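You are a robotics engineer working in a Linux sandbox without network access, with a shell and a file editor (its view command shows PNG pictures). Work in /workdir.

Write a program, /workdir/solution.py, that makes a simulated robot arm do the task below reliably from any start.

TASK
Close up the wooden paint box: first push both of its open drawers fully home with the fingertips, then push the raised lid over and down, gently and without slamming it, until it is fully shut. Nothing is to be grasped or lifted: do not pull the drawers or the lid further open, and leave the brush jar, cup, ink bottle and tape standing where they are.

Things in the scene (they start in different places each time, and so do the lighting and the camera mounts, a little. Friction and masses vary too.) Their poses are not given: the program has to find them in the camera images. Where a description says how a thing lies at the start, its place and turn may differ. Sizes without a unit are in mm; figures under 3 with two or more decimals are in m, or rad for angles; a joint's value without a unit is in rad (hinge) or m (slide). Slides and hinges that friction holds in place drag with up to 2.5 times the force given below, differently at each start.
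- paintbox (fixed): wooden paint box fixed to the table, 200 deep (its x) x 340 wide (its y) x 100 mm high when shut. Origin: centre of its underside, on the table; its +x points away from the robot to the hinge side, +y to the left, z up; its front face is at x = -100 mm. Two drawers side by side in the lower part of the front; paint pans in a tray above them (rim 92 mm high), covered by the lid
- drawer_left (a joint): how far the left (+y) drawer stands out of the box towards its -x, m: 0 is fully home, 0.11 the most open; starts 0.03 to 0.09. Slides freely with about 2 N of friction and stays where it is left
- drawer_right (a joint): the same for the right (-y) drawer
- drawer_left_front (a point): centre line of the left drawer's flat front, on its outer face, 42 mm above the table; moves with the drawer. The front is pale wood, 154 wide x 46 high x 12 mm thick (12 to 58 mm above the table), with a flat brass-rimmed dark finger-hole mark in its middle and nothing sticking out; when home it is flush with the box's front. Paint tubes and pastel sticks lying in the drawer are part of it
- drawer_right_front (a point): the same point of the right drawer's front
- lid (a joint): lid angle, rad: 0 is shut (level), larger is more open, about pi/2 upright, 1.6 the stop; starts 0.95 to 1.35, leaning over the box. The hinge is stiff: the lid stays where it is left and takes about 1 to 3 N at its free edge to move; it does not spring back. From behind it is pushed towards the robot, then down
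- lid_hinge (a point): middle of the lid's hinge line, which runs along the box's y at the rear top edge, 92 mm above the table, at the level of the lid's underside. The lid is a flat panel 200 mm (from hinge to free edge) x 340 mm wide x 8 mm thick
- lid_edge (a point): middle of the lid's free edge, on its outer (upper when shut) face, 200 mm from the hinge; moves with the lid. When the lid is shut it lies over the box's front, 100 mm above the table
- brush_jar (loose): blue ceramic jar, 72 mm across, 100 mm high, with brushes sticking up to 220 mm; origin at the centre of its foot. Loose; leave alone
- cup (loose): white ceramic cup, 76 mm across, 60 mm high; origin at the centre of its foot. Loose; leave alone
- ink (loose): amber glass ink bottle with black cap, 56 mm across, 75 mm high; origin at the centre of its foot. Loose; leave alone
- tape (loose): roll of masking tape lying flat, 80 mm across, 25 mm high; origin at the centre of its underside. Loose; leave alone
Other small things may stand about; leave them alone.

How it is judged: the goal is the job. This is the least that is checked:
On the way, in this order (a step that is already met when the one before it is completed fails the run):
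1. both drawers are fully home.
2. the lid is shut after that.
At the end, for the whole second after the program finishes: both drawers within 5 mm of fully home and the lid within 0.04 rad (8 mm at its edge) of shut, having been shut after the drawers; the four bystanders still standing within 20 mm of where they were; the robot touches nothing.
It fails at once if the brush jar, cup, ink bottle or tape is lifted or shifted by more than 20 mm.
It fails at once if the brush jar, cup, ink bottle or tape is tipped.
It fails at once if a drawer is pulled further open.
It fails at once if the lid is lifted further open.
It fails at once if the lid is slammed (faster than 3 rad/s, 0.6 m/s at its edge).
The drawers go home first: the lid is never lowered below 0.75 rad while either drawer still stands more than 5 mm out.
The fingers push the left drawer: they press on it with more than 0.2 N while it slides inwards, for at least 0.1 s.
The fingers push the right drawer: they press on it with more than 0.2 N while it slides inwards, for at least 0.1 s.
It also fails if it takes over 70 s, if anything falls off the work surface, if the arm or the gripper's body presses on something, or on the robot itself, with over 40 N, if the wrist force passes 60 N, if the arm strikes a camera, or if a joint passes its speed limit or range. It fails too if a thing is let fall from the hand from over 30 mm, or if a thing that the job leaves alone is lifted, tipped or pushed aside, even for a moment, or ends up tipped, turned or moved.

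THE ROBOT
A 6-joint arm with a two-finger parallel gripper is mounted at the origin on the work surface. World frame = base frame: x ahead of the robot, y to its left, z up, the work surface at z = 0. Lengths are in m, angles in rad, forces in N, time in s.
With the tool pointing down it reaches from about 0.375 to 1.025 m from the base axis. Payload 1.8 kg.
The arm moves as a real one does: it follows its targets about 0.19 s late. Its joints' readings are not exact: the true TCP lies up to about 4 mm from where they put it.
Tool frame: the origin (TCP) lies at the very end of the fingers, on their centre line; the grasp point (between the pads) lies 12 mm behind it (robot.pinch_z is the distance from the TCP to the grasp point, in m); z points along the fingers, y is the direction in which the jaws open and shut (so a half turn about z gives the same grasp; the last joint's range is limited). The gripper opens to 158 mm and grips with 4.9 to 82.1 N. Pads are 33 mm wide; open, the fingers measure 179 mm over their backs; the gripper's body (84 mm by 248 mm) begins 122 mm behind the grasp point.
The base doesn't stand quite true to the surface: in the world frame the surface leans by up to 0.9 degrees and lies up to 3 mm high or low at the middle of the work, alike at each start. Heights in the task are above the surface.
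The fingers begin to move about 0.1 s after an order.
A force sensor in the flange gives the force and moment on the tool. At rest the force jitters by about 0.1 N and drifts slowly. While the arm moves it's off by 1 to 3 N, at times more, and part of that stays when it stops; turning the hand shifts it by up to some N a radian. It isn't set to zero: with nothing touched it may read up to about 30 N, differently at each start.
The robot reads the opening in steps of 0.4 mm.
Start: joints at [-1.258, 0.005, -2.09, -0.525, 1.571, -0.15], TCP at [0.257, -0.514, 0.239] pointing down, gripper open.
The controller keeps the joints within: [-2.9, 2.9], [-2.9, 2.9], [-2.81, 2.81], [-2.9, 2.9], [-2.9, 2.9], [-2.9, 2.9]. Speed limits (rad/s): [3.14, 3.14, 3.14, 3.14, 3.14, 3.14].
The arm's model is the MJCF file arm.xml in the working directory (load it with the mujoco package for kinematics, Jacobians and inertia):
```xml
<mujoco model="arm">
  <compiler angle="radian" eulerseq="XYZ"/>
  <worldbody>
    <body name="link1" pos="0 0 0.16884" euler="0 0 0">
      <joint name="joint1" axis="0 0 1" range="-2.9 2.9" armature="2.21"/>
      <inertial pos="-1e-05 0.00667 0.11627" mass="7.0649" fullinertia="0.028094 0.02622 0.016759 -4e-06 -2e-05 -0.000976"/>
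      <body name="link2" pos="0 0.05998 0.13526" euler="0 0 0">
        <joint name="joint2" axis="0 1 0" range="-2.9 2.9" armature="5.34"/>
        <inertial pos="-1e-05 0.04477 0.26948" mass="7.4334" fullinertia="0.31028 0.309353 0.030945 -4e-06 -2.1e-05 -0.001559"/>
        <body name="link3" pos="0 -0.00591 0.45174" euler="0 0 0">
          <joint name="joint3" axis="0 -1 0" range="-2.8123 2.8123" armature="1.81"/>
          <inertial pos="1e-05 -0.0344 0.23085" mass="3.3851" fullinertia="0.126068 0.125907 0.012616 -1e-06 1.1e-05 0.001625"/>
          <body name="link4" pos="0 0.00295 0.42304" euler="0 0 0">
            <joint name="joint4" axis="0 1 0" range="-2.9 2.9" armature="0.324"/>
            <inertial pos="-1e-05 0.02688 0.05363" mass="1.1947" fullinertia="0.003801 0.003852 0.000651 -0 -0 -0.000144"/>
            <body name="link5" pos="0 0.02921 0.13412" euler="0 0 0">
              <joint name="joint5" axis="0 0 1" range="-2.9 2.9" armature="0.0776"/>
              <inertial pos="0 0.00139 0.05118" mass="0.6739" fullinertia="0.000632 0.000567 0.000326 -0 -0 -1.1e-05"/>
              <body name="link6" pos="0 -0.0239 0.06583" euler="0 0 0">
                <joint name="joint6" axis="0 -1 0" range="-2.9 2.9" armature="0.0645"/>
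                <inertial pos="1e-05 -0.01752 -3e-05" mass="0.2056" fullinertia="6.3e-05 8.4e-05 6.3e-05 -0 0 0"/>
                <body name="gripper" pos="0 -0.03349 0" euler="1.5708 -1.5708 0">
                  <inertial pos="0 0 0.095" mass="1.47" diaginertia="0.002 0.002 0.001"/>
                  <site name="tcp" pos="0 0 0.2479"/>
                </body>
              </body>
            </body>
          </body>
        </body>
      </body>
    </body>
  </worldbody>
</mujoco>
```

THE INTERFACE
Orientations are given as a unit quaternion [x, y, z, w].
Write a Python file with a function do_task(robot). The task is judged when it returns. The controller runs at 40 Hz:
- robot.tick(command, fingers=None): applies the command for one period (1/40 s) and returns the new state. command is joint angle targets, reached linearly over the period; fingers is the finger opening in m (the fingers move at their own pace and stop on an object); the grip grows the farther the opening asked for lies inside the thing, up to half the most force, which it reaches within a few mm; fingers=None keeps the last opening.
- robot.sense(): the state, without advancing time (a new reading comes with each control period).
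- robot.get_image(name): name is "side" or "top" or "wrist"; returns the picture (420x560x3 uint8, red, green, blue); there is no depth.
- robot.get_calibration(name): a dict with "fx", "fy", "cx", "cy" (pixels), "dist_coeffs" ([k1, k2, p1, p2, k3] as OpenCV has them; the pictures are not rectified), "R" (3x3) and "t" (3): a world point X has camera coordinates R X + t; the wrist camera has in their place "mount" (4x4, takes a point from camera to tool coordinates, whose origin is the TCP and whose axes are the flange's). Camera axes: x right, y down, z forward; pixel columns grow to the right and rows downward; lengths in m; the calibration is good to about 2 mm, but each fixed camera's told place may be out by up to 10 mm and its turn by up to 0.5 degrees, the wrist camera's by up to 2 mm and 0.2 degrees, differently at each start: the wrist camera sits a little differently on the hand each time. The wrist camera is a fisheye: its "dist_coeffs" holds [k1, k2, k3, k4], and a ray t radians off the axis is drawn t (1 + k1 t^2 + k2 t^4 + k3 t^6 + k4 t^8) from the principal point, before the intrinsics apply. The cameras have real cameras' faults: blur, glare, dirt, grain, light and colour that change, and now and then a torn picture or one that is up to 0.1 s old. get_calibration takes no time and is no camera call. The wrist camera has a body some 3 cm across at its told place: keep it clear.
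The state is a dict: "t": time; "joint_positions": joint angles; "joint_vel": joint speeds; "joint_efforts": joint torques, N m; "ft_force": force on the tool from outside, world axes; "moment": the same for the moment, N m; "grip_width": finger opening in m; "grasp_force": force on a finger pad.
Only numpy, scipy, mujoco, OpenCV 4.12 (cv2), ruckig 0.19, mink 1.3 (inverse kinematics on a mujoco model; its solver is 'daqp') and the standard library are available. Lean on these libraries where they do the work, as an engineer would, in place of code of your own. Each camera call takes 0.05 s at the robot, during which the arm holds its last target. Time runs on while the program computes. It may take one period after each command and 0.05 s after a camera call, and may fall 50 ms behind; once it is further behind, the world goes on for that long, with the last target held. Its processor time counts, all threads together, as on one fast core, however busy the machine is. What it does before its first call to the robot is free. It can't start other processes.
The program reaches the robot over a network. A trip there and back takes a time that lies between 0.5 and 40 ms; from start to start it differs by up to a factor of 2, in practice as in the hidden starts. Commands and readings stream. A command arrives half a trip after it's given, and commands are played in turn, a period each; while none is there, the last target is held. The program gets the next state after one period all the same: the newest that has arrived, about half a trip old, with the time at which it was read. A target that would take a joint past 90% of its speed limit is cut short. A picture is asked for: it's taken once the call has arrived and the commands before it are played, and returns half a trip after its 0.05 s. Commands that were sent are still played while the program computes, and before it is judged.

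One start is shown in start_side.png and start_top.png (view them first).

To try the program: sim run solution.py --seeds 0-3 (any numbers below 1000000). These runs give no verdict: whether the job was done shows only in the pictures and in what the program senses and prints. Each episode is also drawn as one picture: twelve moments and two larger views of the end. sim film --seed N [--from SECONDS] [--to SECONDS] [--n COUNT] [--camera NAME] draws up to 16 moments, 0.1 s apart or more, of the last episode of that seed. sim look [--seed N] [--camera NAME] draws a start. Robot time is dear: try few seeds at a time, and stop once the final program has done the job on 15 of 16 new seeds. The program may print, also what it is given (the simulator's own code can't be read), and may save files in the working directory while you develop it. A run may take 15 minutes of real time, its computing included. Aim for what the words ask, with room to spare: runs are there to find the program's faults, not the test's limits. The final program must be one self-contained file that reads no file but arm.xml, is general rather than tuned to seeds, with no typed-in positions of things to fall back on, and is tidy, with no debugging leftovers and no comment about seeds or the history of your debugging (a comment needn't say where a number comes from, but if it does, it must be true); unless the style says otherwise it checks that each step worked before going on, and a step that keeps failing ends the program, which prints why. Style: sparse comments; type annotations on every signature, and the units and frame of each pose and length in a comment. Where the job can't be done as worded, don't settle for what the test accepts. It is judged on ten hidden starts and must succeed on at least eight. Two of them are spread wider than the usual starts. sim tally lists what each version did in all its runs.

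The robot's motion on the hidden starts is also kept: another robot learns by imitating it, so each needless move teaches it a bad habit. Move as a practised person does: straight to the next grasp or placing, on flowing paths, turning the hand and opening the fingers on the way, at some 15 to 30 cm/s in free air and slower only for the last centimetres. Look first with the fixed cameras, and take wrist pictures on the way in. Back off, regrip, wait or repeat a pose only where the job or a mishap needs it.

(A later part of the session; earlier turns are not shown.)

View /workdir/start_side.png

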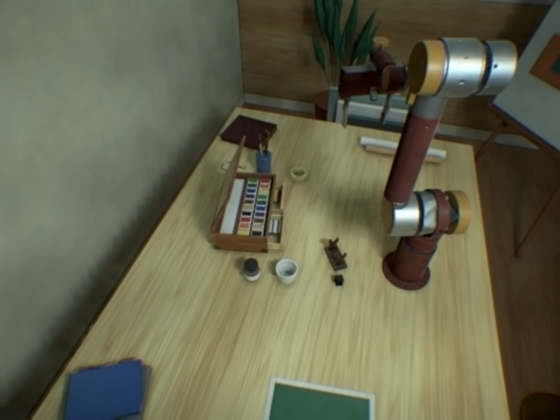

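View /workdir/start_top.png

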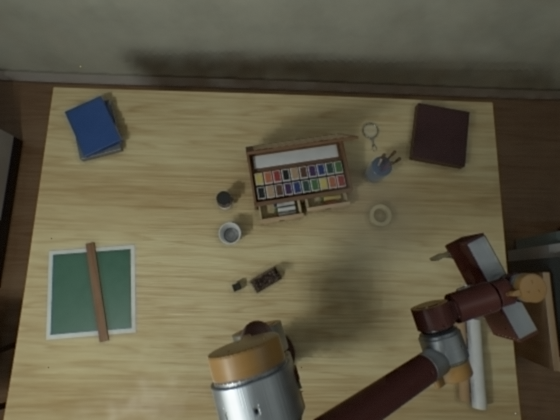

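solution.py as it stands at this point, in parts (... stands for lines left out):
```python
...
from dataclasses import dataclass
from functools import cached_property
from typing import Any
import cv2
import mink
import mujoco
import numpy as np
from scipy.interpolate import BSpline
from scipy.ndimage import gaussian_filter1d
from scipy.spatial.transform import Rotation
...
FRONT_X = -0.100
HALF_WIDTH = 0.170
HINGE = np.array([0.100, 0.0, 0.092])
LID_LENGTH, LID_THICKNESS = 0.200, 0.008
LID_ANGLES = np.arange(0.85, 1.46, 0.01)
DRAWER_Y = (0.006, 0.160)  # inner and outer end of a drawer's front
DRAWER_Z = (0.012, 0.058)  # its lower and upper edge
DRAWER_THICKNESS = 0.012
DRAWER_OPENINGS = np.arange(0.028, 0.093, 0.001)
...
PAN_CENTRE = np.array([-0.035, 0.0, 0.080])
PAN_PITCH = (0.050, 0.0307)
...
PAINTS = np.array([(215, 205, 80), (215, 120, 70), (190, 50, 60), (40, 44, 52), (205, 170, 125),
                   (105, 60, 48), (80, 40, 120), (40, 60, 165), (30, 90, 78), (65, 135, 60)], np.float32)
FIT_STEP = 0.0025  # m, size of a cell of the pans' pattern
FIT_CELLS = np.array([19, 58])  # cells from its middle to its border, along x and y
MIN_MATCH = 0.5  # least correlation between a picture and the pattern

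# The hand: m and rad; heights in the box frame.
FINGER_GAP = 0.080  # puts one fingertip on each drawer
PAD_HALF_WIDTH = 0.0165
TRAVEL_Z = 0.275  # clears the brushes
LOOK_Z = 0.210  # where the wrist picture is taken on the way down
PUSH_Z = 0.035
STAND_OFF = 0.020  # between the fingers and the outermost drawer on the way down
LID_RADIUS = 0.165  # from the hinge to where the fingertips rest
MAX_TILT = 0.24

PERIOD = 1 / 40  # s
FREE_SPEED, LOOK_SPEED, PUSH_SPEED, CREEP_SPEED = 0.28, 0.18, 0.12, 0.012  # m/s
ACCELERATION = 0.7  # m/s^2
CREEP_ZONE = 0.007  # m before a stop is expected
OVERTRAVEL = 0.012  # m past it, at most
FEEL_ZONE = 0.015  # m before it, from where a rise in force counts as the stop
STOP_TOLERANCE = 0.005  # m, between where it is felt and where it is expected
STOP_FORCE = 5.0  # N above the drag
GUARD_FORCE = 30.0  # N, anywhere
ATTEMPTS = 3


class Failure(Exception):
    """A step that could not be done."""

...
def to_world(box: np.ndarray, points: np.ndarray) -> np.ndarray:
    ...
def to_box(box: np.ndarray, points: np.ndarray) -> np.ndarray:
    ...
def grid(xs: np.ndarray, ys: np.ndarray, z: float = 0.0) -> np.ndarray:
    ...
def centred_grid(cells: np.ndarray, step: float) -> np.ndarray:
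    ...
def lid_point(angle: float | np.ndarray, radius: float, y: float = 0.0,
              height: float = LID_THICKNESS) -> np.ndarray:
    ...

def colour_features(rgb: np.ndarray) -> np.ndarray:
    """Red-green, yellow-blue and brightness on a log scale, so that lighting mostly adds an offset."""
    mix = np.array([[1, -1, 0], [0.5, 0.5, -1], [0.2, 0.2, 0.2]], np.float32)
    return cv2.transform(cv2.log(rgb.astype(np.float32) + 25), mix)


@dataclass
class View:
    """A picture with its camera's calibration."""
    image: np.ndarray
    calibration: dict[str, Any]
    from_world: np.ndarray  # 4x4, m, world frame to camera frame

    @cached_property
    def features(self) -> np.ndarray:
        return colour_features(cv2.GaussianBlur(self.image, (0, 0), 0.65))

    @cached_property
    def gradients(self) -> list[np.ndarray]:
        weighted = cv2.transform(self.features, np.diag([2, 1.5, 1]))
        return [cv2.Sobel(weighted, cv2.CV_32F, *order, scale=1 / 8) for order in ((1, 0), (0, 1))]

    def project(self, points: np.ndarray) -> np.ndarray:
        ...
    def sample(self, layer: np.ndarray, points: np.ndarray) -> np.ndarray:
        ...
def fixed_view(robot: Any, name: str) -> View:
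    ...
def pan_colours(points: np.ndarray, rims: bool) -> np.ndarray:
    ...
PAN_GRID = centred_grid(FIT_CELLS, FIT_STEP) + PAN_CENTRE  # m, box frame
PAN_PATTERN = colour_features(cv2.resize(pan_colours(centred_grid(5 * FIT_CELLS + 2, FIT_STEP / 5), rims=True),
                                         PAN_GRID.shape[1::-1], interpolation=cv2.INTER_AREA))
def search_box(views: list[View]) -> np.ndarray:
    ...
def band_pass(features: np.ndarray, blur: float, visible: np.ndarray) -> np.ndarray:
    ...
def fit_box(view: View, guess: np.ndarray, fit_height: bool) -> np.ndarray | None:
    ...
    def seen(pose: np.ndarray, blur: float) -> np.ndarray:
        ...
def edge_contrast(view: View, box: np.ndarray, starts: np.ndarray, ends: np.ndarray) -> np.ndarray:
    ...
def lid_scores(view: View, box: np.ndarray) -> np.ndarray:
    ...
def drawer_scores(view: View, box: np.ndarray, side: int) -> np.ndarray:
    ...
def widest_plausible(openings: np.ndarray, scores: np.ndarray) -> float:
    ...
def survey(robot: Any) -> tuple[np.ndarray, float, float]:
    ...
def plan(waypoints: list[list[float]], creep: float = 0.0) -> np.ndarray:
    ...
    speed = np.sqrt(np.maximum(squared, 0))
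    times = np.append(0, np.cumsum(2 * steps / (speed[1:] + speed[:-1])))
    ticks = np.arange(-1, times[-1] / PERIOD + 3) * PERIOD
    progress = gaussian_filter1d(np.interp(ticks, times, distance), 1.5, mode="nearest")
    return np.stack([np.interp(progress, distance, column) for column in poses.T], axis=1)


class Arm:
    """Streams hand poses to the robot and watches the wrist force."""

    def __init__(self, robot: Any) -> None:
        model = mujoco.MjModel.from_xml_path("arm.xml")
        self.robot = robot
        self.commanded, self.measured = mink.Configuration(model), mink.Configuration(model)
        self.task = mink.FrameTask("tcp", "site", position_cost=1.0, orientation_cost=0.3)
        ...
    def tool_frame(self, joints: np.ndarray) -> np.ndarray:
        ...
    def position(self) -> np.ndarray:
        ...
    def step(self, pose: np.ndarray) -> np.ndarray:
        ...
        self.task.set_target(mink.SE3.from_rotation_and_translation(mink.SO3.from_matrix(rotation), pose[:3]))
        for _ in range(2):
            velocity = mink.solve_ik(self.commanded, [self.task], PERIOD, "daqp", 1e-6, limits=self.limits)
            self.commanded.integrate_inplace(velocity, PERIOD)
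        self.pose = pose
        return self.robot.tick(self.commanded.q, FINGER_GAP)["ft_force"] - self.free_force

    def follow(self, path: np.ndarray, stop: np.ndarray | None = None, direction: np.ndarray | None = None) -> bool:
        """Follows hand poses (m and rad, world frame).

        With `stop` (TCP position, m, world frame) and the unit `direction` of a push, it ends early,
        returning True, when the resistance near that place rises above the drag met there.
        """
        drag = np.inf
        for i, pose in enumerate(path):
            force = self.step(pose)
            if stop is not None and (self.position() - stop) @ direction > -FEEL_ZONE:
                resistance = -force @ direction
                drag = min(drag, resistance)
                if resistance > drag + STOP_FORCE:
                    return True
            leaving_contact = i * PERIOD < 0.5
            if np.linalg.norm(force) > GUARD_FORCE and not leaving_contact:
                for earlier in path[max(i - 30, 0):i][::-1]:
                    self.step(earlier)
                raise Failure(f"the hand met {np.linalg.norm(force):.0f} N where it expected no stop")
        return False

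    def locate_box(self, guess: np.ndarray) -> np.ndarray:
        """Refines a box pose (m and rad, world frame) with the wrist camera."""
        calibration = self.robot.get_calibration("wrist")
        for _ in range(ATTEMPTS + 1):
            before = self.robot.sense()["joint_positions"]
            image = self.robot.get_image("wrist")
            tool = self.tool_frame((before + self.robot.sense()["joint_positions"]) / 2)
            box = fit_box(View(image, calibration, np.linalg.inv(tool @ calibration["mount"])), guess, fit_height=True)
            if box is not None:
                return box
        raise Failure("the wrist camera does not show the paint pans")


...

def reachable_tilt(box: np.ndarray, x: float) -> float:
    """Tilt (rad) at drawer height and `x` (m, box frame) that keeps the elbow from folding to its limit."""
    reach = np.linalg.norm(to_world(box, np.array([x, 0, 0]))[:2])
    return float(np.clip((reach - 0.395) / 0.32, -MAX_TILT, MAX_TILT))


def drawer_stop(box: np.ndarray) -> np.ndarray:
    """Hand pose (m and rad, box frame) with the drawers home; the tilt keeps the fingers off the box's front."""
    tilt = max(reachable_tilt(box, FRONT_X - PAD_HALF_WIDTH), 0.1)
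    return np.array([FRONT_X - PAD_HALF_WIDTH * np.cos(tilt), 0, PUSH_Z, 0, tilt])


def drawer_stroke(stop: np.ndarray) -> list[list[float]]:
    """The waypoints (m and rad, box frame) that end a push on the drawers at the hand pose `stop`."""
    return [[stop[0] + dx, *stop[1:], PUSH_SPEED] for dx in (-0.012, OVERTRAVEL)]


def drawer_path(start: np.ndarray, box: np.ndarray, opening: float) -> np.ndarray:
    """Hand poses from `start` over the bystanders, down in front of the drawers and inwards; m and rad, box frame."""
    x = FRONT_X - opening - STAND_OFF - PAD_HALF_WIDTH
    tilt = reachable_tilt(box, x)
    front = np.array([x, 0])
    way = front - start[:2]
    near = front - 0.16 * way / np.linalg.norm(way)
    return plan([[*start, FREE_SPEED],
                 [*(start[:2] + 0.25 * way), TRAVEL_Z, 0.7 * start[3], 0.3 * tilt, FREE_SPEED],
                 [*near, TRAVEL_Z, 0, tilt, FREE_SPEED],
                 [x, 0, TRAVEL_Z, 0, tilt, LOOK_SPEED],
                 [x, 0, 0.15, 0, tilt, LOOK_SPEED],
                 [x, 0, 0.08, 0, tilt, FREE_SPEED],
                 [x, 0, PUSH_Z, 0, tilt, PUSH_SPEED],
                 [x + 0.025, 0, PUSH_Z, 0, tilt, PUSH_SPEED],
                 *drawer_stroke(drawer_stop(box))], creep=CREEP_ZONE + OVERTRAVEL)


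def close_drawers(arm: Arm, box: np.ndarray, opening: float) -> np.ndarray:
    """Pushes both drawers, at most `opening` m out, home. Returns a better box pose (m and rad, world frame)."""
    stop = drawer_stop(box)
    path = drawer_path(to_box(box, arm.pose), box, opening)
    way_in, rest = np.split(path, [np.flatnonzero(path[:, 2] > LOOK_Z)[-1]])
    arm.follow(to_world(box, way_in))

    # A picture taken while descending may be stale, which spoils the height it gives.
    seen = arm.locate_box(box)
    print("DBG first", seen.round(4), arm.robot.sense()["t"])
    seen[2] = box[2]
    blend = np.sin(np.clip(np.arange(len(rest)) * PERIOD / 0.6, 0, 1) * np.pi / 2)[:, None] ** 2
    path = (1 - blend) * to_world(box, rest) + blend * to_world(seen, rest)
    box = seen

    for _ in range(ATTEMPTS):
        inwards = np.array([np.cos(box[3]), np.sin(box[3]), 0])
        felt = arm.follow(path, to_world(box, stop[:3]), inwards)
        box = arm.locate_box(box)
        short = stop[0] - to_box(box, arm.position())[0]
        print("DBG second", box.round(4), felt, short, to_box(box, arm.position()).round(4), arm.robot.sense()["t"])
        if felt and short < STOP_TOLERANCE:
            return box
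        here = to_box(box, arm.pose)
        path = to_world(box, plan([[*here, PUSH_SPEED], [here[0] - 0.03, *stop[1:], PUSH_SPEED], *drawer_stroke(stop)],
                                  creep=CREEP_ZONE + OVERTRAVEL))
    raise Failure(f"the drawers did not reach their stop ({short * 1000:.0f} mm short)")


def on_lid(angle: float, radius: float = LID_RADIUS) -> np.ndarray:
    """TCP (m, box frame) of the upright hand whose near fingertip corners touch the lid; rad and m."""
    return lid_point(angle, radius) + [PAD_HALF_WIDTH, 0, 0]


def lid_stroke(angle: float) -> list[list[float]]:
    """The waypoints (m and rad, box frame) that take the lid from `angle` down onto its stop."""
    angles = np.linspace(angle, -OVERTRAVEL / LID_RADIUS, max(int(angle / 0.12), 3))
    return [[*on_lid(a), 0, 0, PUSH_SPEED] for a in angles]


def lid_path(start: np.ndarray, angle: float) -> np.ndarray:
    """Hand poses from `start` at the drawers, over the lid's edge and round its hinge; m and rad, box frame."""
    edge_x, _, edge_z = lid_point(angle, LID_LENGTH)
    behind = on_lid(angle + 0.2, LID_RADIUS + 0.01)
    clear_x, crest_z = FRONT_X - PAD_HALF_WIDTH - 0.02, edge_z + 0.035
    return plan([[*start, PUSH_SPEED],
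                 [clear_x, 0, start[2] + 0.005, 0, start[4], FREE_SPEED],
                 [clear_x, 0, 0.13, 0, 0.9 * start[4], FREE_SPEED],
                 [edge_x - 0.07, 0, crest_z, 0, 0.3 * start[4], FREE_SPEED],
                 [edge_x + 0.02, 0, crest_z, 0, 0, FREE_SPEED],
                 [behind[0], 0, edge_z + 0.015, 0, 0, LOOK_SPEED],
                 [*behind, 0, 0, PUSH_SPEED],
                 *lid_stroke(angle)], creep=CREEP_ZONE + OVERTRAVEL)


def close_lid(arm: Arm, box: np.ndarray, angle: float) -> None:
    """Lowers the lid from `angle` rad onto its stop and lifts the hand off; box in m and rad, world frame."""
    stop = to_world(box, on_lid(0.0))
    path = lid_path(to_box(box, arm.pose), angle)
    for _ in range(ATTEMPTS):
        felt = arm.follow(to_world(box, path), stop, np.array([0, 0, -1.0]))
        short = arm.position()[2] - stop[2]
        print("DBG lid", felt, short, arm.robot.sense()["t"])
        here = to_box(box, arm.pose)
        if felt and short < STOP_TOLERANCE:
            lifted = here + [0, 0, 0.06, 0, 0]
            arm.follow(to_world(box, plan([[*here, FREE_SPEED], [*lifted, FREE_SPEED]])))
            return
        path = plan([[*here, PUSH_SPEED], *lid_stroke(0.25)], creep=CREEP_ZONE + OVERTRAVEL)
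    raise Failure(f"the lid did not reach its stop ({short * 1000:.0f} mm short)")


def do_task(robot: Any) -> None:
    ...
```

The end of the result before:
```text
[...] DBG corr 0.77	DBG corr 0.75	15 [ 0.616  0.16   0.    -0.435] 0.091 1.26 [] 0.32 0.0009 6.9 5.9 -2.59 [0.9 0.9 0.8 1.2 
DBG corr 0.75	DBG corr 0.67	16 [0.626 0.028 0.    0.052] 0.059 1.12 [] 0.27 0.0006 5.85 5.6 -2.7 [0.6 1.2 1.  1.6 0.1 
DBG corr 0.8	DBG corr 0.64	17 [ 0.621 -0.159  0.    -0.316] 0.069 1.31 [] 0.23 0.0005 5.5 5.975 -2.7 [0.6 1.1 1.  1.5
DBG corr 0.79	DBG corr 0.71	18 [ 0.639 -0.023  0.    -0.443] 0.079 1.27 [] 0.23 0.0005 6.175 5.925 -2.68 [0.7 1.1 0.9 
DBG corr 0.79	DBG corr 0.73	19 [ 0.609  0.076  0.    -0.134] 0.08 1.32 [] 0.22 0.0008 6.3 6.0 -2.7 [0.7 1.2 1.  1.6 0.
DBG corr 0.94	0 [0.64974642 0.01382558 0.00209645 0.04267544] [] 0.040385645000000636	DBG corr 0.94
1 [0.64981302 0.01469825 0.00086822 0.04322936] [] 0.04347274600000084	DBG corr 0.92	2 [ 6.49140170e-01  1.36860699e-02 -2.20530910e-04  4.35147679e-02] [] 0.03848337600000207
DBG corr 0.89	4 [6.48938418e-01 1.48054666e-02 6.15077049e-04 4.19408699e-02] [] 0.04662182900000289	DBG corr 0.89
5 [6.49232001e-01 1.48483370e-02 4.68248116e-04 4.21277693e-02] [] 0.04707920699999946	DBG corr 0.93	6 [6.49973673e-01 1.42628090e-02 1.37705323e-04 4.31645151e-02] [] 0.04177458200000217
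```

```bash
cd /workdir; mkdir -p logs; cat > wrap.txt <<'E'

_do = do_task
def do_task(robot):
    import pickle, time
    L=[]; I=[]
    class W:
        def tick(s,q,f=None):
            st=robot.tick(q,f); L.append((np.array(q),st)); return st
        def sense(s): return robot.sense()
        def get_calibration(s,n): return robot.get_calibration(n)
        def get_image(s,n):
            im=robot.get_image(n); I.append((n,im,len(L))); return im
    _do(W())
    for n in ('side','wrist'): I.append((n,robot.get_image(n),len(L)))
    pickle.dump((L,I),open('logs/%d.pkl'%time.time_ns(),'wb'))
E
cat solution.py wrap.txt > logged.py; sim run logged.py --seeds 9,13 || sim run logged.py --seeds 9
```

```text
seed 9: ran (12.94 s)
  peaks (forces smoothed over 0.04 s; joint_speed as a share of its limit): {'wrist_N': 25.99, 'joint_speed': 0.41}
  printed:
    DBG corr 0.77
    DBG corr 0.71
    DBG survey [0.6552 0.0269 0.     0.0465] 0.09200000000000005 1.3000000000000003 0.1083
    DBG corr 0.93
    DBG first [ 0.6511  0.0174 -0.0037  0.0438] 2.7333
    DBG corr 0.9
    DBG second [6.493e-01 1.490e-02 6.000e-04 4.170e-02] True 0.0009213531563674465 [-0.1169  0.002   0.0351] 5.2083
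    DBG lid True 0.013682532750140738 9.5333
    DBG lid True 0.007402260210793057 10.4583
    DBG lid True 0.005025312924053851 11.5333
    Stopped: the lid did not reach its stop (5 mm short).
seed 13: ran (8.42 s, 0.08 s of it while the program computed)
  peaks (forces smoothed over 0.04 s; joint_speed as a share of its limit): {'wrist_N': 23.41, 'joint_speed': 0.36}
  printed:
    DBG corr 0.74
    DBG corr 0.76
    DBG survey [0.559  0.2176 0.     0.223 ] 0.09200000000000005 1.2400000000000002 0.1917
    DBG corr 0.91
    DBG first [ 0.5569  0.216  -0.0065  0.2222] 3.3167
    DBG corr 0.88
    DBG second [ 5.551e-01  2.135e-01 -3.000e-04  2.243e-01] True 0.0009175609159963877 [-0.1169  0.0021  0.0348] 5.9167
    DBG lid True -0.05586517032826441 6.3167
    Both drawers are home and the lid is shut.
seed 9 drawn, picture: /workdir/pics/film_24_9.png
seed 13 drawn, picture: /workdir/pics/film_24_13.png
2 run
```

```bash
cd /workdir; cat > lg.py <<'E'
import sys,glob,pickle
from solution import *
f=sorted(glob.glob('logs/*'))[int(sys.argv[1])]; L,I=pickle.load(open(f,'rb'))
box=np.array(eval(sys.argv[2])); t0,t1,st=float(sys.argv[3]),float(sys.argv[4]),int(sys.argv[5])
cf=mink.Configuration(mujoco.MjModel.from_xml_path('arm.xml'))
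def fk(q): cf.update(q); return to_box(box,cf.data.site('tcp').xpos.copy())
np.set_printoptions(suppress=True)
for q,s in L[::st]:
    if t0<=s['t']<=t1: print(round(s['t'],3),(fk(q)*1e3).round(1),(fk(s['joint_positions'])*1e3).round(1),to_box(box*[0,0,0,1],s['ft_force']-L[0][1]['ft_force']).round(1))
E
python lg.py 0 "[.6493,.0149,.0006,.0417]" 3.8 12.9 3
```

View /workdir/pics/film_24_9.png

```text
3.867 [-308.6  163.8  104.1] [-305.9  163.5  147.7] [ 1.  -2.4 -0.1]
3.942 [-308.7  163.8   86.5] [-305.5  163.6  131.9] [ 0.8 -2.8  1.9]
4.017 [-308.7  163.8   69.4] [-305.1  163.7  115.2] [ 2.  -2.7  0.4]
4.092 [-307.9  163.9   54.9] [-304.8  163.7   98. ] [ 2.1 -3.   0.2]
4.167 [-305.7  164.3   44.4] [-304.6  163.7   81.1] [ 2.5 -1.6 -0.5]
4.242 [-301.4  165.1   38.1] [-304.3  163.7   66.2] [ 1.9 -2.4  1.2]
4.317 [-294.2  166.4   35.3] [-302.8  164.    54.5] [ 1.2 -2.3 -0.2]
4.392 [-285.6  168.    34.6] [-299.   164.7   46.7] [ 3.2 -2.4  0.6]
4.467 [-277.   169.6   34.4] [-295.3  165.4   41. ] [ 0.9 -3.3  0.1]
4.542 [-268.5  171.1   34.4] [-289.2  166.5   37.9] [-3.6 -4.5  5.3]
4.617 [-260.2  172.6   34.4] [-280.9  168.2   37.1] [-1.4 -3.6  3. ]
4.692 [-251.8  174.2   34.4] [-272.   169.8   36.8] [-1.6 -3.7  3.4]
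4.767 [-243.4  175.7   34.4] [-263.2  171.5   36.4] [-4.5 -3.9  5.7]
4.842 [-235.   177.2   34.4] [-255.   173.1   36. ] [-6.6 -3.3  2.9]
4.917 [-226.6  178.8   34.4] [-246.2  174.7   35.7] [-5.4 -3.8  1.1]
4.992 [-218.1  180.3   34.4] [-238.1  176.2   35.4] [-6.2 -3.8  1.2]
5.067 [-210.4  181.7   34.4] [-230.6  177.6   35. ] [-6.2 -3.9  2.6]
5.142 [-205.7  182.6   34.4] [-223.5  179.    34.7] [-6.1 -3.5  4.7]
5.217 [-203.8  182.9   34.4] [-216.3  180.3   34.4] [-5.8 -3.6  2.9]
5.292 [-202.9  183.1   34.4] [-211.1  181.3   34.3] [-5.3 -3.   3.3]
5.367 [-202.   183.3   34.4] [-208.   181.9   34.2] [-5.3 -3.9  2.3]
5.442 [-201.2  183.4   34.4] [-206.2  182.2   34.2] [-5.7 -3.3  1.4]
5.517 [-200.3  183.6   34.4] [-204.9  182.4   34.2] [-5.5 -3.5  1.3]
5.592 [-199.4  183.7   34.4] [-203.8  182.7   34.2] [-5.4 -3.7  1.2]
5.667 [-198.6  183.9   34.4] [-202.9  182.8   34.1] [-5.3 -3.8  0.6]
5.742 [-197.7  184.1   34.4] [-202.   183.    34.1] [-5.  -3.9  0.9]
5.817 [-196.8  184.2   34.4] [-201.4  183.1   34. ] [-8.4 -3.7  3.7]
5.942 [-196.3  184.3   34.4] [-201.3  183.1   33.9] [-15.7  -5.   11.3]
6.017 [-197.6  183.9   34.7] [-201.2  183.1   33.9] [-18.   -5.6  13.9]
6.092 [-201.6  182.8   36.4] [-201.2  183.1   33.8] [-18.1  -5.6  13. ]
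6.167 [-207.5  181.1   41.6] [-201.2  183.2   33.9] [-16.4  -5.   11.3]
6.242 [-212.3  179.7   51.5] [-201.5  183.    35.3] [-1.1 -2.2 -5.3]
6.317 [-214.8  178.8   65.9] [-201.9  182.9   43.2] [ 1.8 -1.9 -0.1]
6.392 [-214.8  178.8   66.6] [-206.   181.7   51.5] [ 1.  -3.6 -1.7]
6.467 [-214.8  178.8   69.9] [-207.1  182.7   61.9] [ 1.1 -1.6  0.9]
6.542 [-214.8  178.8   77.2] [-208.2  181.7   67.5] [ 2.7 -3.5 -0.2]
6.617 [-214.8  178.8   88.3] [-210.1  181.4   71.7] [ 0.6 -2.1 -2.1]
6.692 [-214.8  178.8  101.8] [-211.7  181.2   77.9] [ 1.  -1.8 -1.4]
6.767 [-214.8  178.8  113.4] [-214.5  180.5   86. ] [-0.  -3.  -1.9]
6.842 [-214.8  178.8  121.2] [-215.5  180.6   97.1] [ 1.4 -2.5 -0.5]
6.917 [-214.8  178.8  125. ] [-214.5  180.8  108.9] [ 0.9 -2.2 -0.1]
6.992 [-214.8  178.8  125.9] [-214.3  180.8  117.8] [ 1.5 -3.6  0.9]
```

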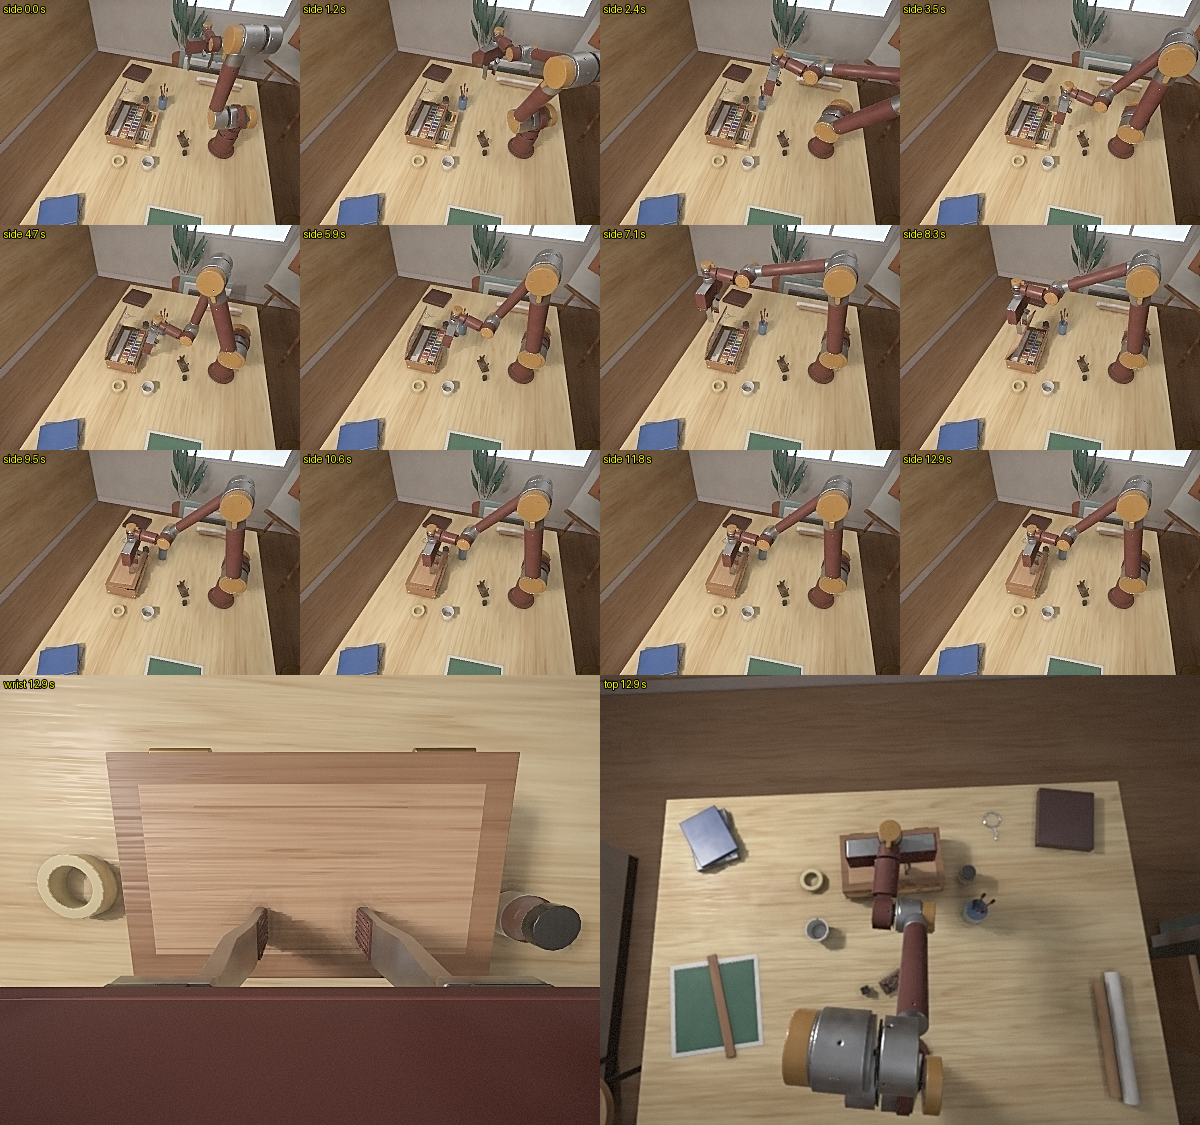

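```bash
cd /workdir; python lg.py 1 "[.6493,.0149,.0006,.0417]" 7 9.2 4;  python lg.py 1 "[.6493,.0149,.0006,.0417]" 9.2 12.9 2
```

```text
7.033 [ 96.9   0.  307.9] [ 58.6   0.  318. ] [-0.6  1.7 -0. ]
7.133 [107.3   0.  296.9] [ 80.3  -0.1 312.8] [-0.1  2.5 -0.3]
7.233 [110.6   0.  283.7] [ 95.4   0.1 303.3] [ 0.6  2.7 -0.2]
7.333 [107.1   0.  271.3] [101.6   0.4 289.7] [0.2 1.3 0.3]
7.433 [ 98.4   0.  262.5] [106.3  -0.  280. ] [ 0.8  2.6 -0.4]
7.533 [ 87.7   0.  256.8] [104.6  -0.  272.4] [-0.1  2.   2.2]
7.633 [ 76.5   0.  252.4] [ 94.1   1.3 257.8] [-1.3  2.6 -2.8]
7.733 [ 65.2   0.  248.4] [ 84.2   2.8 251.8] [ 0.3  2.2 -0.1]
7.833 [ 54.    0.  244.2] [ 76.    3.8 250. ] [ 7.6  1.6 -4.4]
7.933 [ 43.    0.  239.3] [ 66.    3.8 247.3] [ 6.5  0.3 -0.5]
8.033 [ 32.5   0.  233.5] [ 55.4   3.7 243.7] [ 5.1 -0.7 -0.1]
8.133 [ 22.4   0.  227. ] [ 44.9   3.7 239.2] [4.5 0.5 1.7]
8.233 [ 12.8   0.  219.8] [ 34.8   3.7 234. ] [4.4 0.3 2.7]
8.333 [  3.8   0.  211.9] [ 25.1   3.6 228.1] [ 1.8 -0.2  5.8]
8.433 [ -4.7   0.  203.4] [ 15.7   3.6 221.3] [0.3 0.1 6.7]
8.533 [-12.5   0.  194.3] [  6.7   3.7 213.4] [-1.2 -0.1  7.8]
8.633 [-19.6   0.  184.6] [ -2.    3.9 204.4] [-1.8  1.5  7.9]
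8.733 [-25.9   0.  174.5] [-10.    4.  194.9] [-2.1  1.4  8. ]
8.833 [-31.6   0.  163.9] [-17.3   4.  185. ] [-2.1  0.9  6.5]
8.933 [-36.4   0.  152.9] [-23.    4.  176.9] [-0.7  0.5  4.4]
9.033 [-40.3   0.  141.6] [-27.9   4.  168. ] [-4.3  0.9  6.6]
9.133 [-43.5   0.  130. ] [-33.6   4.  156. ] [-4.9  0.3  6.5]
9.233 [-45.8   0.  118.3] [-37.5   4.1 144.4] [-3.8  1.1  6.4]
9.283 [-46.5   0.  113.2] [-39.3   4.1 138.4] [-4.7  1.4  5.5]
9.333 [-47.    0.  109.3] [-40.9   4.2 132.4] [-5.8  2.5  5.2]
9.383 [-47.2   0.  107.1] [-42.4   4.1 126.4] [-5.   1.3  5. ]
9.433 [-47.4   0.  106.1] [-43.5   4.1 121.2] [-4.6  1.   4. ]
9.483 [-47.4   0.  105.4] [-44.3   4.1 117. ] [-3.7  1.1  4.6]
9.533 [-47.5   0.  104.8] [-44.8   4.1 113.7] [-3.1  1.9  4.3]
9.583 [-47.4   0.  105. ] [-45.    4.  111.3] [-3.4  3.6  4.1]
9.633 [-47.3   0.  106.1] [-45.2   4.  109.6] [-2.5  4.8  4.2]
9.683 [-46.8   0.  108.7] [-45.4   3.9 108.4] [-2.   5.5  4. ]
9.733 [-46.2   0.  112.7] [-45.4   3.9 108. ] [-1.3  6.3  3.9]
9.783 [-45.5   0.  117. ] [-45.9   1.  108. ] [-1.7  0.6  1. ]
9.833 [-45.    0.  120.2] [-46.    0.7 107.8] [0.8 3.6 1.6]
9.883 [-44.8   0.  121.9] [-48.3   0.4 108. ] [-0.4  1.9 -0.4]
9.933 [-45.    0.  121.5] [-49.8   0.1 109.3] [-1.7  1.7 -2.6]
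9.983 [-45.3   0.  119.4] [-48.7  -0.1 112.8] [-1.2  2.7 -1.9]
10.033 [-45.9   0.  115.8] [-46.3  -0.4 116.7] [-0.3  2.5 -0.2]
10.083 [-46.4   0.  111.8] [-44.7  -0.7 118.8] [-0.4  2.   1.2]
10.133 [-46.8   0.  108.7] [-45.4  -0.8 117.9] [-0.   1.9  0.2]
10.183 [-47.    0.  107.1] [-46.7  -0.7 116.4] [-2.   2.5 -1.4]
10.233 [-47.1   0.  106.3] [-44.9  -0.6 116.2] [-0.5  3.   0.5]
10.283 [-47.2   0.  105.7] [-43.8  -1.2 115.2] [-0.5  2.2  1.2]
10.333 [-47.2   0.  105.1] [-44.6  -1.1 112.5] [ 0.1  1.8 -0.6]
10.383 [-47.3   0.  104.5] [-46.1  -0.6 109.7] [-0.3  2.4 -0.9]
10.433 [-47.4   0.  103.9] [-46.9  -0.5 107.8] [-1.   2.4 -0.3]
10.483 [-47.4   0.  103.7] [-46.8  -0.5 107.2] [-4.7  3.3  4.8]
10.533 [-47.3   0.  104.2] [-46.9  -0.5 106.3] [-4.7  2.9  4.7]
10.583 [-47.   0. 106.] [-47.   -0.5 105.5] [-3.5  2.8  3.9]
10.633 [-46.5   0.  109.4] [-47.   -0.5 105.2] [-3.3  2.7  3.8]
10.683 [-45.8   0.  113.9] [-46.9  -0.5 105.3] [-1.   2.3  1. ]
10.733 [-45.2   0.  118. ] [-46.9  -0.5 105.3] [-0.7  2.3  1. ]
10.783 [-44.9   0.  120.6] [-48.1  -0.1 105.4] [-0.2  1.8 -1. ]
10.833 [-44.8   0.  121.9] [-49.8   0.2 106.7] [-1.4  2.8 -1.8]
10.883 [-45.1   0.  120.6] [-48.9   0.3 110.4] [-1.   2.7 -1.6]
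10.933 [-45.5   0.  117.9] [-46.6  -0.3 115. ] [-0.9  1.9  0.2]
10.983 [-46.1   0.  114. ] [-44.6  -0.6 118.2] [0.1 2.3 1.3]
11.033 [-46.6   0.  110.3] [-44.3  -0.5 118.8] [0.1 2.2 0.7]
11.083 [-46.9   0.  107.8] [-45.7  -0.4 117.3] [-1.7  2.1 -1.1]
11.133 [-47.    0.  106.7] [-45.6  -0.5 116.6] [-2.6  1.8 -0.3]
11.183 [-47.1   0.  106. ] [-43.9  -0.4 116.1] [-0.7  2.6  1.3]
11.233 [-47.2   0.  105.4] [-44.1  -0.8 114.1] [-0.2  1.8  0.8]
11.283 [-47.3   0.  104.8] [-45.4  -0.6 111.1] [-0.2  2.1  0. ]
11.333 [-47.3   0.  104.2] [-46.6  -0.1 108.7] [-0.6  2.7 -0.5]
11.383 [-47.4   0.  103.6] [-46.9  -0.2 107.3] [-0.9  1.8 -0.5]
11.433 [-47.4   0.  103. ] [-46.8  -0.4 106.4] [-0.7  2.  -0. ]
11.483 [-47.5   0.  102.4] [-46.7  -0.2 105.7] [-0.5  1.8  0.5]
11.533 [-47.6   0.  101.8] [-46.7  -0.1 105. ] [-2.3  2.9  4. ]
```

```bash
cd /workdir; python - <<'E'
s=open('solution.py').read()
def rep(a,b):
    global s
    assert s.count(a)==1,a
    s=s.replace(a,b)
rep("STOP_FORCE = 5.0  # N above the drag\n","STOP_FORCES = (5.0, 14.0, 16.0)  # N of rise, for the first push and for repeats, which start unloaded\n")
a=s.index("    def follow("); b=s.index("    def locate_box")
s=s[:a]+'''    def follow(self, path: np.ndarray, stop: Stop | None = None) -> bool:
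        """Follows hand poses (m and rad, world frame). Ends early, returning True, when `stop` is felt."""
        drag = np.inf
        for i, pose in enumerate(path):
            force = self.step(pose)
            if stop is not None and np.linalg.norm(self.position() - stop.place) < FEEL_ZONE:
                resistance = -force @ stop.direction
                drag = min(drag, resistance)
                if resistance > drag + stop.rise:
                    return True
            leaving_contact = i * PERIOD < 0.5
            if np.linalg.norm(force) > GUARD_FORCE and not leaving_contact:
                for earlier in path[max(i - 40, 0):i][::-1]:
                    self.step(earlier)
                raise Failure(f"the hand met {np.linalg.norm(force):.0f} N where it expected no stop")
        return False

    def repeat_push(self, stop: Stop) -> np.ndarray:
        """Hand poses (m and rad, world frame) that ease off and push on to `stop` once more."""
        places = (self.pose[:3], self.position() - 0.015 * stop.direction, stop.place + OVERTRAVEL * stop.direction)
        return plan([[*place, *self.pose[3:], PUSH_SPEED] for place in places], creep=CREEP_ZONE + OVERTRAVEL)

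    def withdraw(self, stop: Stop) -> None:
        """Takes the fingertips straight off `stop`."""
        clear = [*(self.pose[:3] - 0.05 * stop.direction), *self.pose[3:]]
        self.follow(plan([[*self.pose, FREE_SPEED], [*clear, FREE_SPEED]]))

'''+s[b:]
rep('''class Arm:
''','''@dataclass
class Stop:
    """Where a push is expected to meet a hard stop."""
    place: np.ndarray  # TCP; m, world frame
    direction: np.ndarray  # of the push; unit vector, world frame
    rise: float  # N above the drag just before it


class Arm:
''')
a=s.index("def drawer_stop("); b=s.index("def on_lid")
s=s[:a]+'''def drawer_path(start: np.ndarray, box: np.ndarray, opening: float) -> np.ndarray:
    """Hand poses from `start` over the bystanders, down in front of the drawers and inwards; m and rad, box frame."""
    x = DRAWERS_HOME[0] - opening - STAND_OFF
    tilt = reachable_tilt(box, x)
    # The final tilt keeps the rest of the fingers off the box's front.
    final_tilt = max(reachable_tilt(box, DRAWERS_HOME[0]), 0.1)
    way = [x, 0] - start[:2]
    near = [x, 0] - 0.16 * way / np.linalg.norm(way)
    return plan([[*start, FREE_SPEED],
                 [*(start[:2] + 0.25 * way), TRAVEL_Z, 0.7 * start[3], 0.3 * tilt, FREE_SPEED],
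                 [*near, TRAVEL_Z, 0, tilt, FREE_SPEED],
                 [x, 0, TRAVEL_Z, 0, tilt, LOOK_SPEED],
                 [x, 0, 0.15, 0, tilt, LOOK_SPEED],
                 [x, 0, 0.08, 0, tilt, FREE_SPEED],
                 [x, 0, PUSH_Z, 0, tilt, PUSH_SPEED],
                 [x + 0.025, 0, PUSH_Z, 0, tilt, PUSH_SPEED],
                 [*(DRAWERS_HOME - [0.012, 0, 0]), 0, final_tilt, PUSH_SPEED],
                 [*(DRAWERS_HOME + [OVERTRAVEL, 0, 0]), 0, final_tilt, PUSH_SPEED]], creep=CREEP_ZONE + OVERTRAVEL)


def drawer_stop(box: np.ndarray, rise: float) -> Stop:
    """box in m and rad, world frame; rise in N."""
    return Stop(to_world(box, DRAWERS_HOME), np.array([np.cos(box[3]), np.sin(box[3]), 0]), rise)


def close_drawers(arm: Arm, box: np.ndarray, opening: float) -> np.ndarray:
    """Pushes both drawers, at most `opening` m out, home. Returns a better box pose (m and rad, world frame)."""
    path = drawer_path(to_box(box, arm.pose), box, opening)
    way_in, rest = np.split(path, [np.flatnonzero(path[:, 2] > LOOK_Z)[-1]])
    arm.follow(to_world(box, way_in))

    seen = arm.locate_box(box)
    print("DBG first", seen.round(4).tolist(), arm.robot.sense()["t"])
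    seen[2] = box[2]  # a picture taken on the way down may be stale, which spoils the height it gives
    blend = np.sin(np.clip(np.arange(len(rest)) * PERIOD / 0.6, 0, 1) * np.pi / 2)[:, None] ** 2
    path = (1 - blend) * to_world(box, rest) + blend * to_world(seen, rest)
    box = seen

    for rise in STOP_FORCES:
        felt = arm.follow(path, drawer_stop(box, rise))
        box = arm.locate_box(box)
        stop = drawer_stop(box, rise)
        short = (stop.place - arm.position()) @ stop.direction
        print("DBG second", box.round(4).tolist(), felt, round(short * 1e3, 1), arm.robot.sense()["t"])
        if felt and abs(short) < STOP_TOLERANCE:
            return box
        path = arm.repeat_push(stop)
    arm.withdraw(stop)
    raise Failure(f"the drawers' stop was not felt in its place (the push ended {short * 1000:.0f} mm short)")


'''+s[b:]
a=s.index("def lid_stroke"); b=s.index("def lid_path")
s=s[:a]+s[b:]
rep('''                 *lid_stroke(angle)], creep''','''                 *([*on_lid(a), 0, 0, PUSH_SPEED] for a in stroke)], creep''')
rep('''    clear_x, crest_z = FRONT_X - PAD_HALF_WIDTH - 0.02, edge_z + 0.035
''','''    clear_x, crest_z = DRAWERS_HOME[0] - 0.02, edge_z + 0.035
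    stroke = np.linspace(angle, -OVERTRAVEL / LID_RADIUS, 10)
''')
a=s.index("    stop = to_world(box, on_lid(0.0))"); b=s.index("def do_task")
s=s[:a]+'''    path = to_world(box, lid_path(to_box(box, arm.pose), angle))
    for rise in STOP_FORCES:
        stop = Stop(to_world(box, on_lid(0.0)), np.array([0, 0, -1.0]), rise)
        felt = arm.follow(path, stop)
        short = (stop.place - arm.position()) @ stop.direction
        print("DBG lid", felt, round(short * 1e3, 1), arm.robot.sense()["t"])
        if felt and abs(short) < STOP_TOLERANCE:
            arm.withdraw(stop)
            return
        path = arm.repeat_push(stop)
    arm.withdraw(stop)
    raise Failure(f"the lid's stop was not felt in its place (the push ended {short * 1000:.0f} mm short)")


'''+s[b:]
rep("PUSH_Z = 0.035\n","PUSH_Z = 0.035\nDRAWERS_HOME = np.array([FRONT_X - PAD_HALF_WIDTH, 0.0, PUSH_Z])  # TCP with the drawers shut\n")
rep("FEEL_ZONE = 0.015  # m before it, from where a rise in force counts as the stop","FEEL_ZONE = 0.018  # m around it, within which a rise in force counts as the stop")
open('solution.py','w').write(s)
E
rm logs/*; cat solution.py wrap.txt > logged.py; sim run logged.py --seeds 9,13,7,10 | grep -v corr
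```

```text
seed 9: ran (12.39 s)
  peaks (forces smoothed over 0.04 s; joint_speed as a share of its limit): {'wrist_N': 25.51, 'joint_speed': 0.41}
  printed:
    DBG survey [0.6552 0.0269 0.     0.0465] 0.09200000000000005 1.3000000000000003 0.1083
    DBG first [0.6511, 0.0174, -0.0037, 0.0438] 2.7333
    DBG second [0.6496, 0.0148, 0.0004, 0.0406] True 0.7 5.2333
    DBG lid True -1.6 10.3333
    Both drawers are home and the lid is shut.
seed 13: ran (12.89 s)
  peaks (forces smoothed over 0.04 s; joint_speed as a share of its limit): {'wrist_N': 28.38, 'joint_speed': 0.49}
  printed:
    DBG survey [0.559  0.2176 0.     0.223 ] 0.09200000000000005 1.2400000000000002 0.1083
    DBG first [0.5569, 0.216, -0.0067, 0.2224] 3.2333
    DBG second [0.555, 0.2135, -0.0003, 0.2243] True 0.4 5.8583
    DBG lid True -1.2 10.8333
    Both drawers are home and the lid is shut.
seed 7: ran (12.27 s, 0.08 s of it while the program computed)
  peaks (forces smoothed over 0.04 s; joint_speed as a share of its limit): {'wrist_N': 26.39, 'joint_speed': 0.4}
  printed:
    DBG survey [ 0.6448  0.0789  0.     -0.366 ] 0.07100000000000004 1.0 0.1917
    DBG first [0.6439, 0.0814, -0.0018, -0.3685] 3.2917
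    DBG second [0.642, 0.0776, -0.0007, -0.3665] True -0.4 5.7917
    DBG lid True -0.4 10.2167
    Both drawers are home and the lid is shut.
seed 10: ran (12.07 s)
  peaks (forces smoothed over 0.04 s; joint_speed as a share of its limit): {'wrist_N': 23.53, 'joint_speed': 0.43}
  printed:
    DBG survey [0.6361 0.0073 0.     0.1203] 0.09200000000000005 1.1900000000000004 0.1083
    DBG first [0.6367, 0.0051, -0.0063, 0.121] 2.6083
    DBG second [0.6358, 0.0018, -0.0021, 0.1231] True -0.1 5.3167
    DBG lid True 0.9 10.0167
    Both drawers are home and the lid is shut.
seed 7 drawn, picture: /workdir/pics/film_28_7.png
seed 9 drawn, picture: /workdir/pics/film_28_9.png
seed 10 drawn, picture: /workdir/pics/film_28_10.png
seed 13 drawn, picture: /workdir/pics/film_28_13.png
4 run
```

View /workdir/pics/film_28_13.png

```bash
cd /workdir; cat > pl.py <<'E'
import sys,glob,pickle
from solution import *
cf=mink.Configuration(mujoco.MjModel.from_xml_path('arm.xml'))
def fk(q): cf.update(q); return cf.data.site('tcp').xpos.copy()
rows=[]
for f in sorted(glob.glob('logs/*')):
    L,I=pickle.load(open(f,'rb')); t=np.array([s['t'] for _,s in L]); P=np.array([fk(s['joint_positions']) for _,s in L]); F=np.array([s['ft_force'] for _,s in L]); F-=F[0]
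    v=np.linalg.norm(np.gradient(P,t,axis=0),axis=1)
    im=np.full((240,800,3),255,'u1')
    for y in (-20,-10,0,10,20,30): cv2.line(im,(0,140-y*4),(800,140-y*4),(220,220,220))
    for y,c in ((F[:,0],(255,0,0)),(F[:,1],(0,200,0)),(F[:,2],(0,0,255)),(v*100,(0,0,0))):
        cv2.polylines(im,[np.stack([t*58,140-y*4],1).astype('i4')],False,c)
    w=[x[1] for x in I if x[0]=='wrist']; sd=I[-2][1]
    rows.append(np.hstack([im]+[cv2.resize(x,(320,240),interpolation=cv2.INTER_AREA) for x in w[:2]]+[cv2.resize(sd[150:300,160:360],(320,240),interpolation=cv2.INTER_CUBIC)]))
for k in range(0,len(rows),8): cv2.imwrite(f'p{k//8}.png',np.vstack(rows[k:k+8])[...,::-1])
E
python pl.py
```

View /workdir/p0.png

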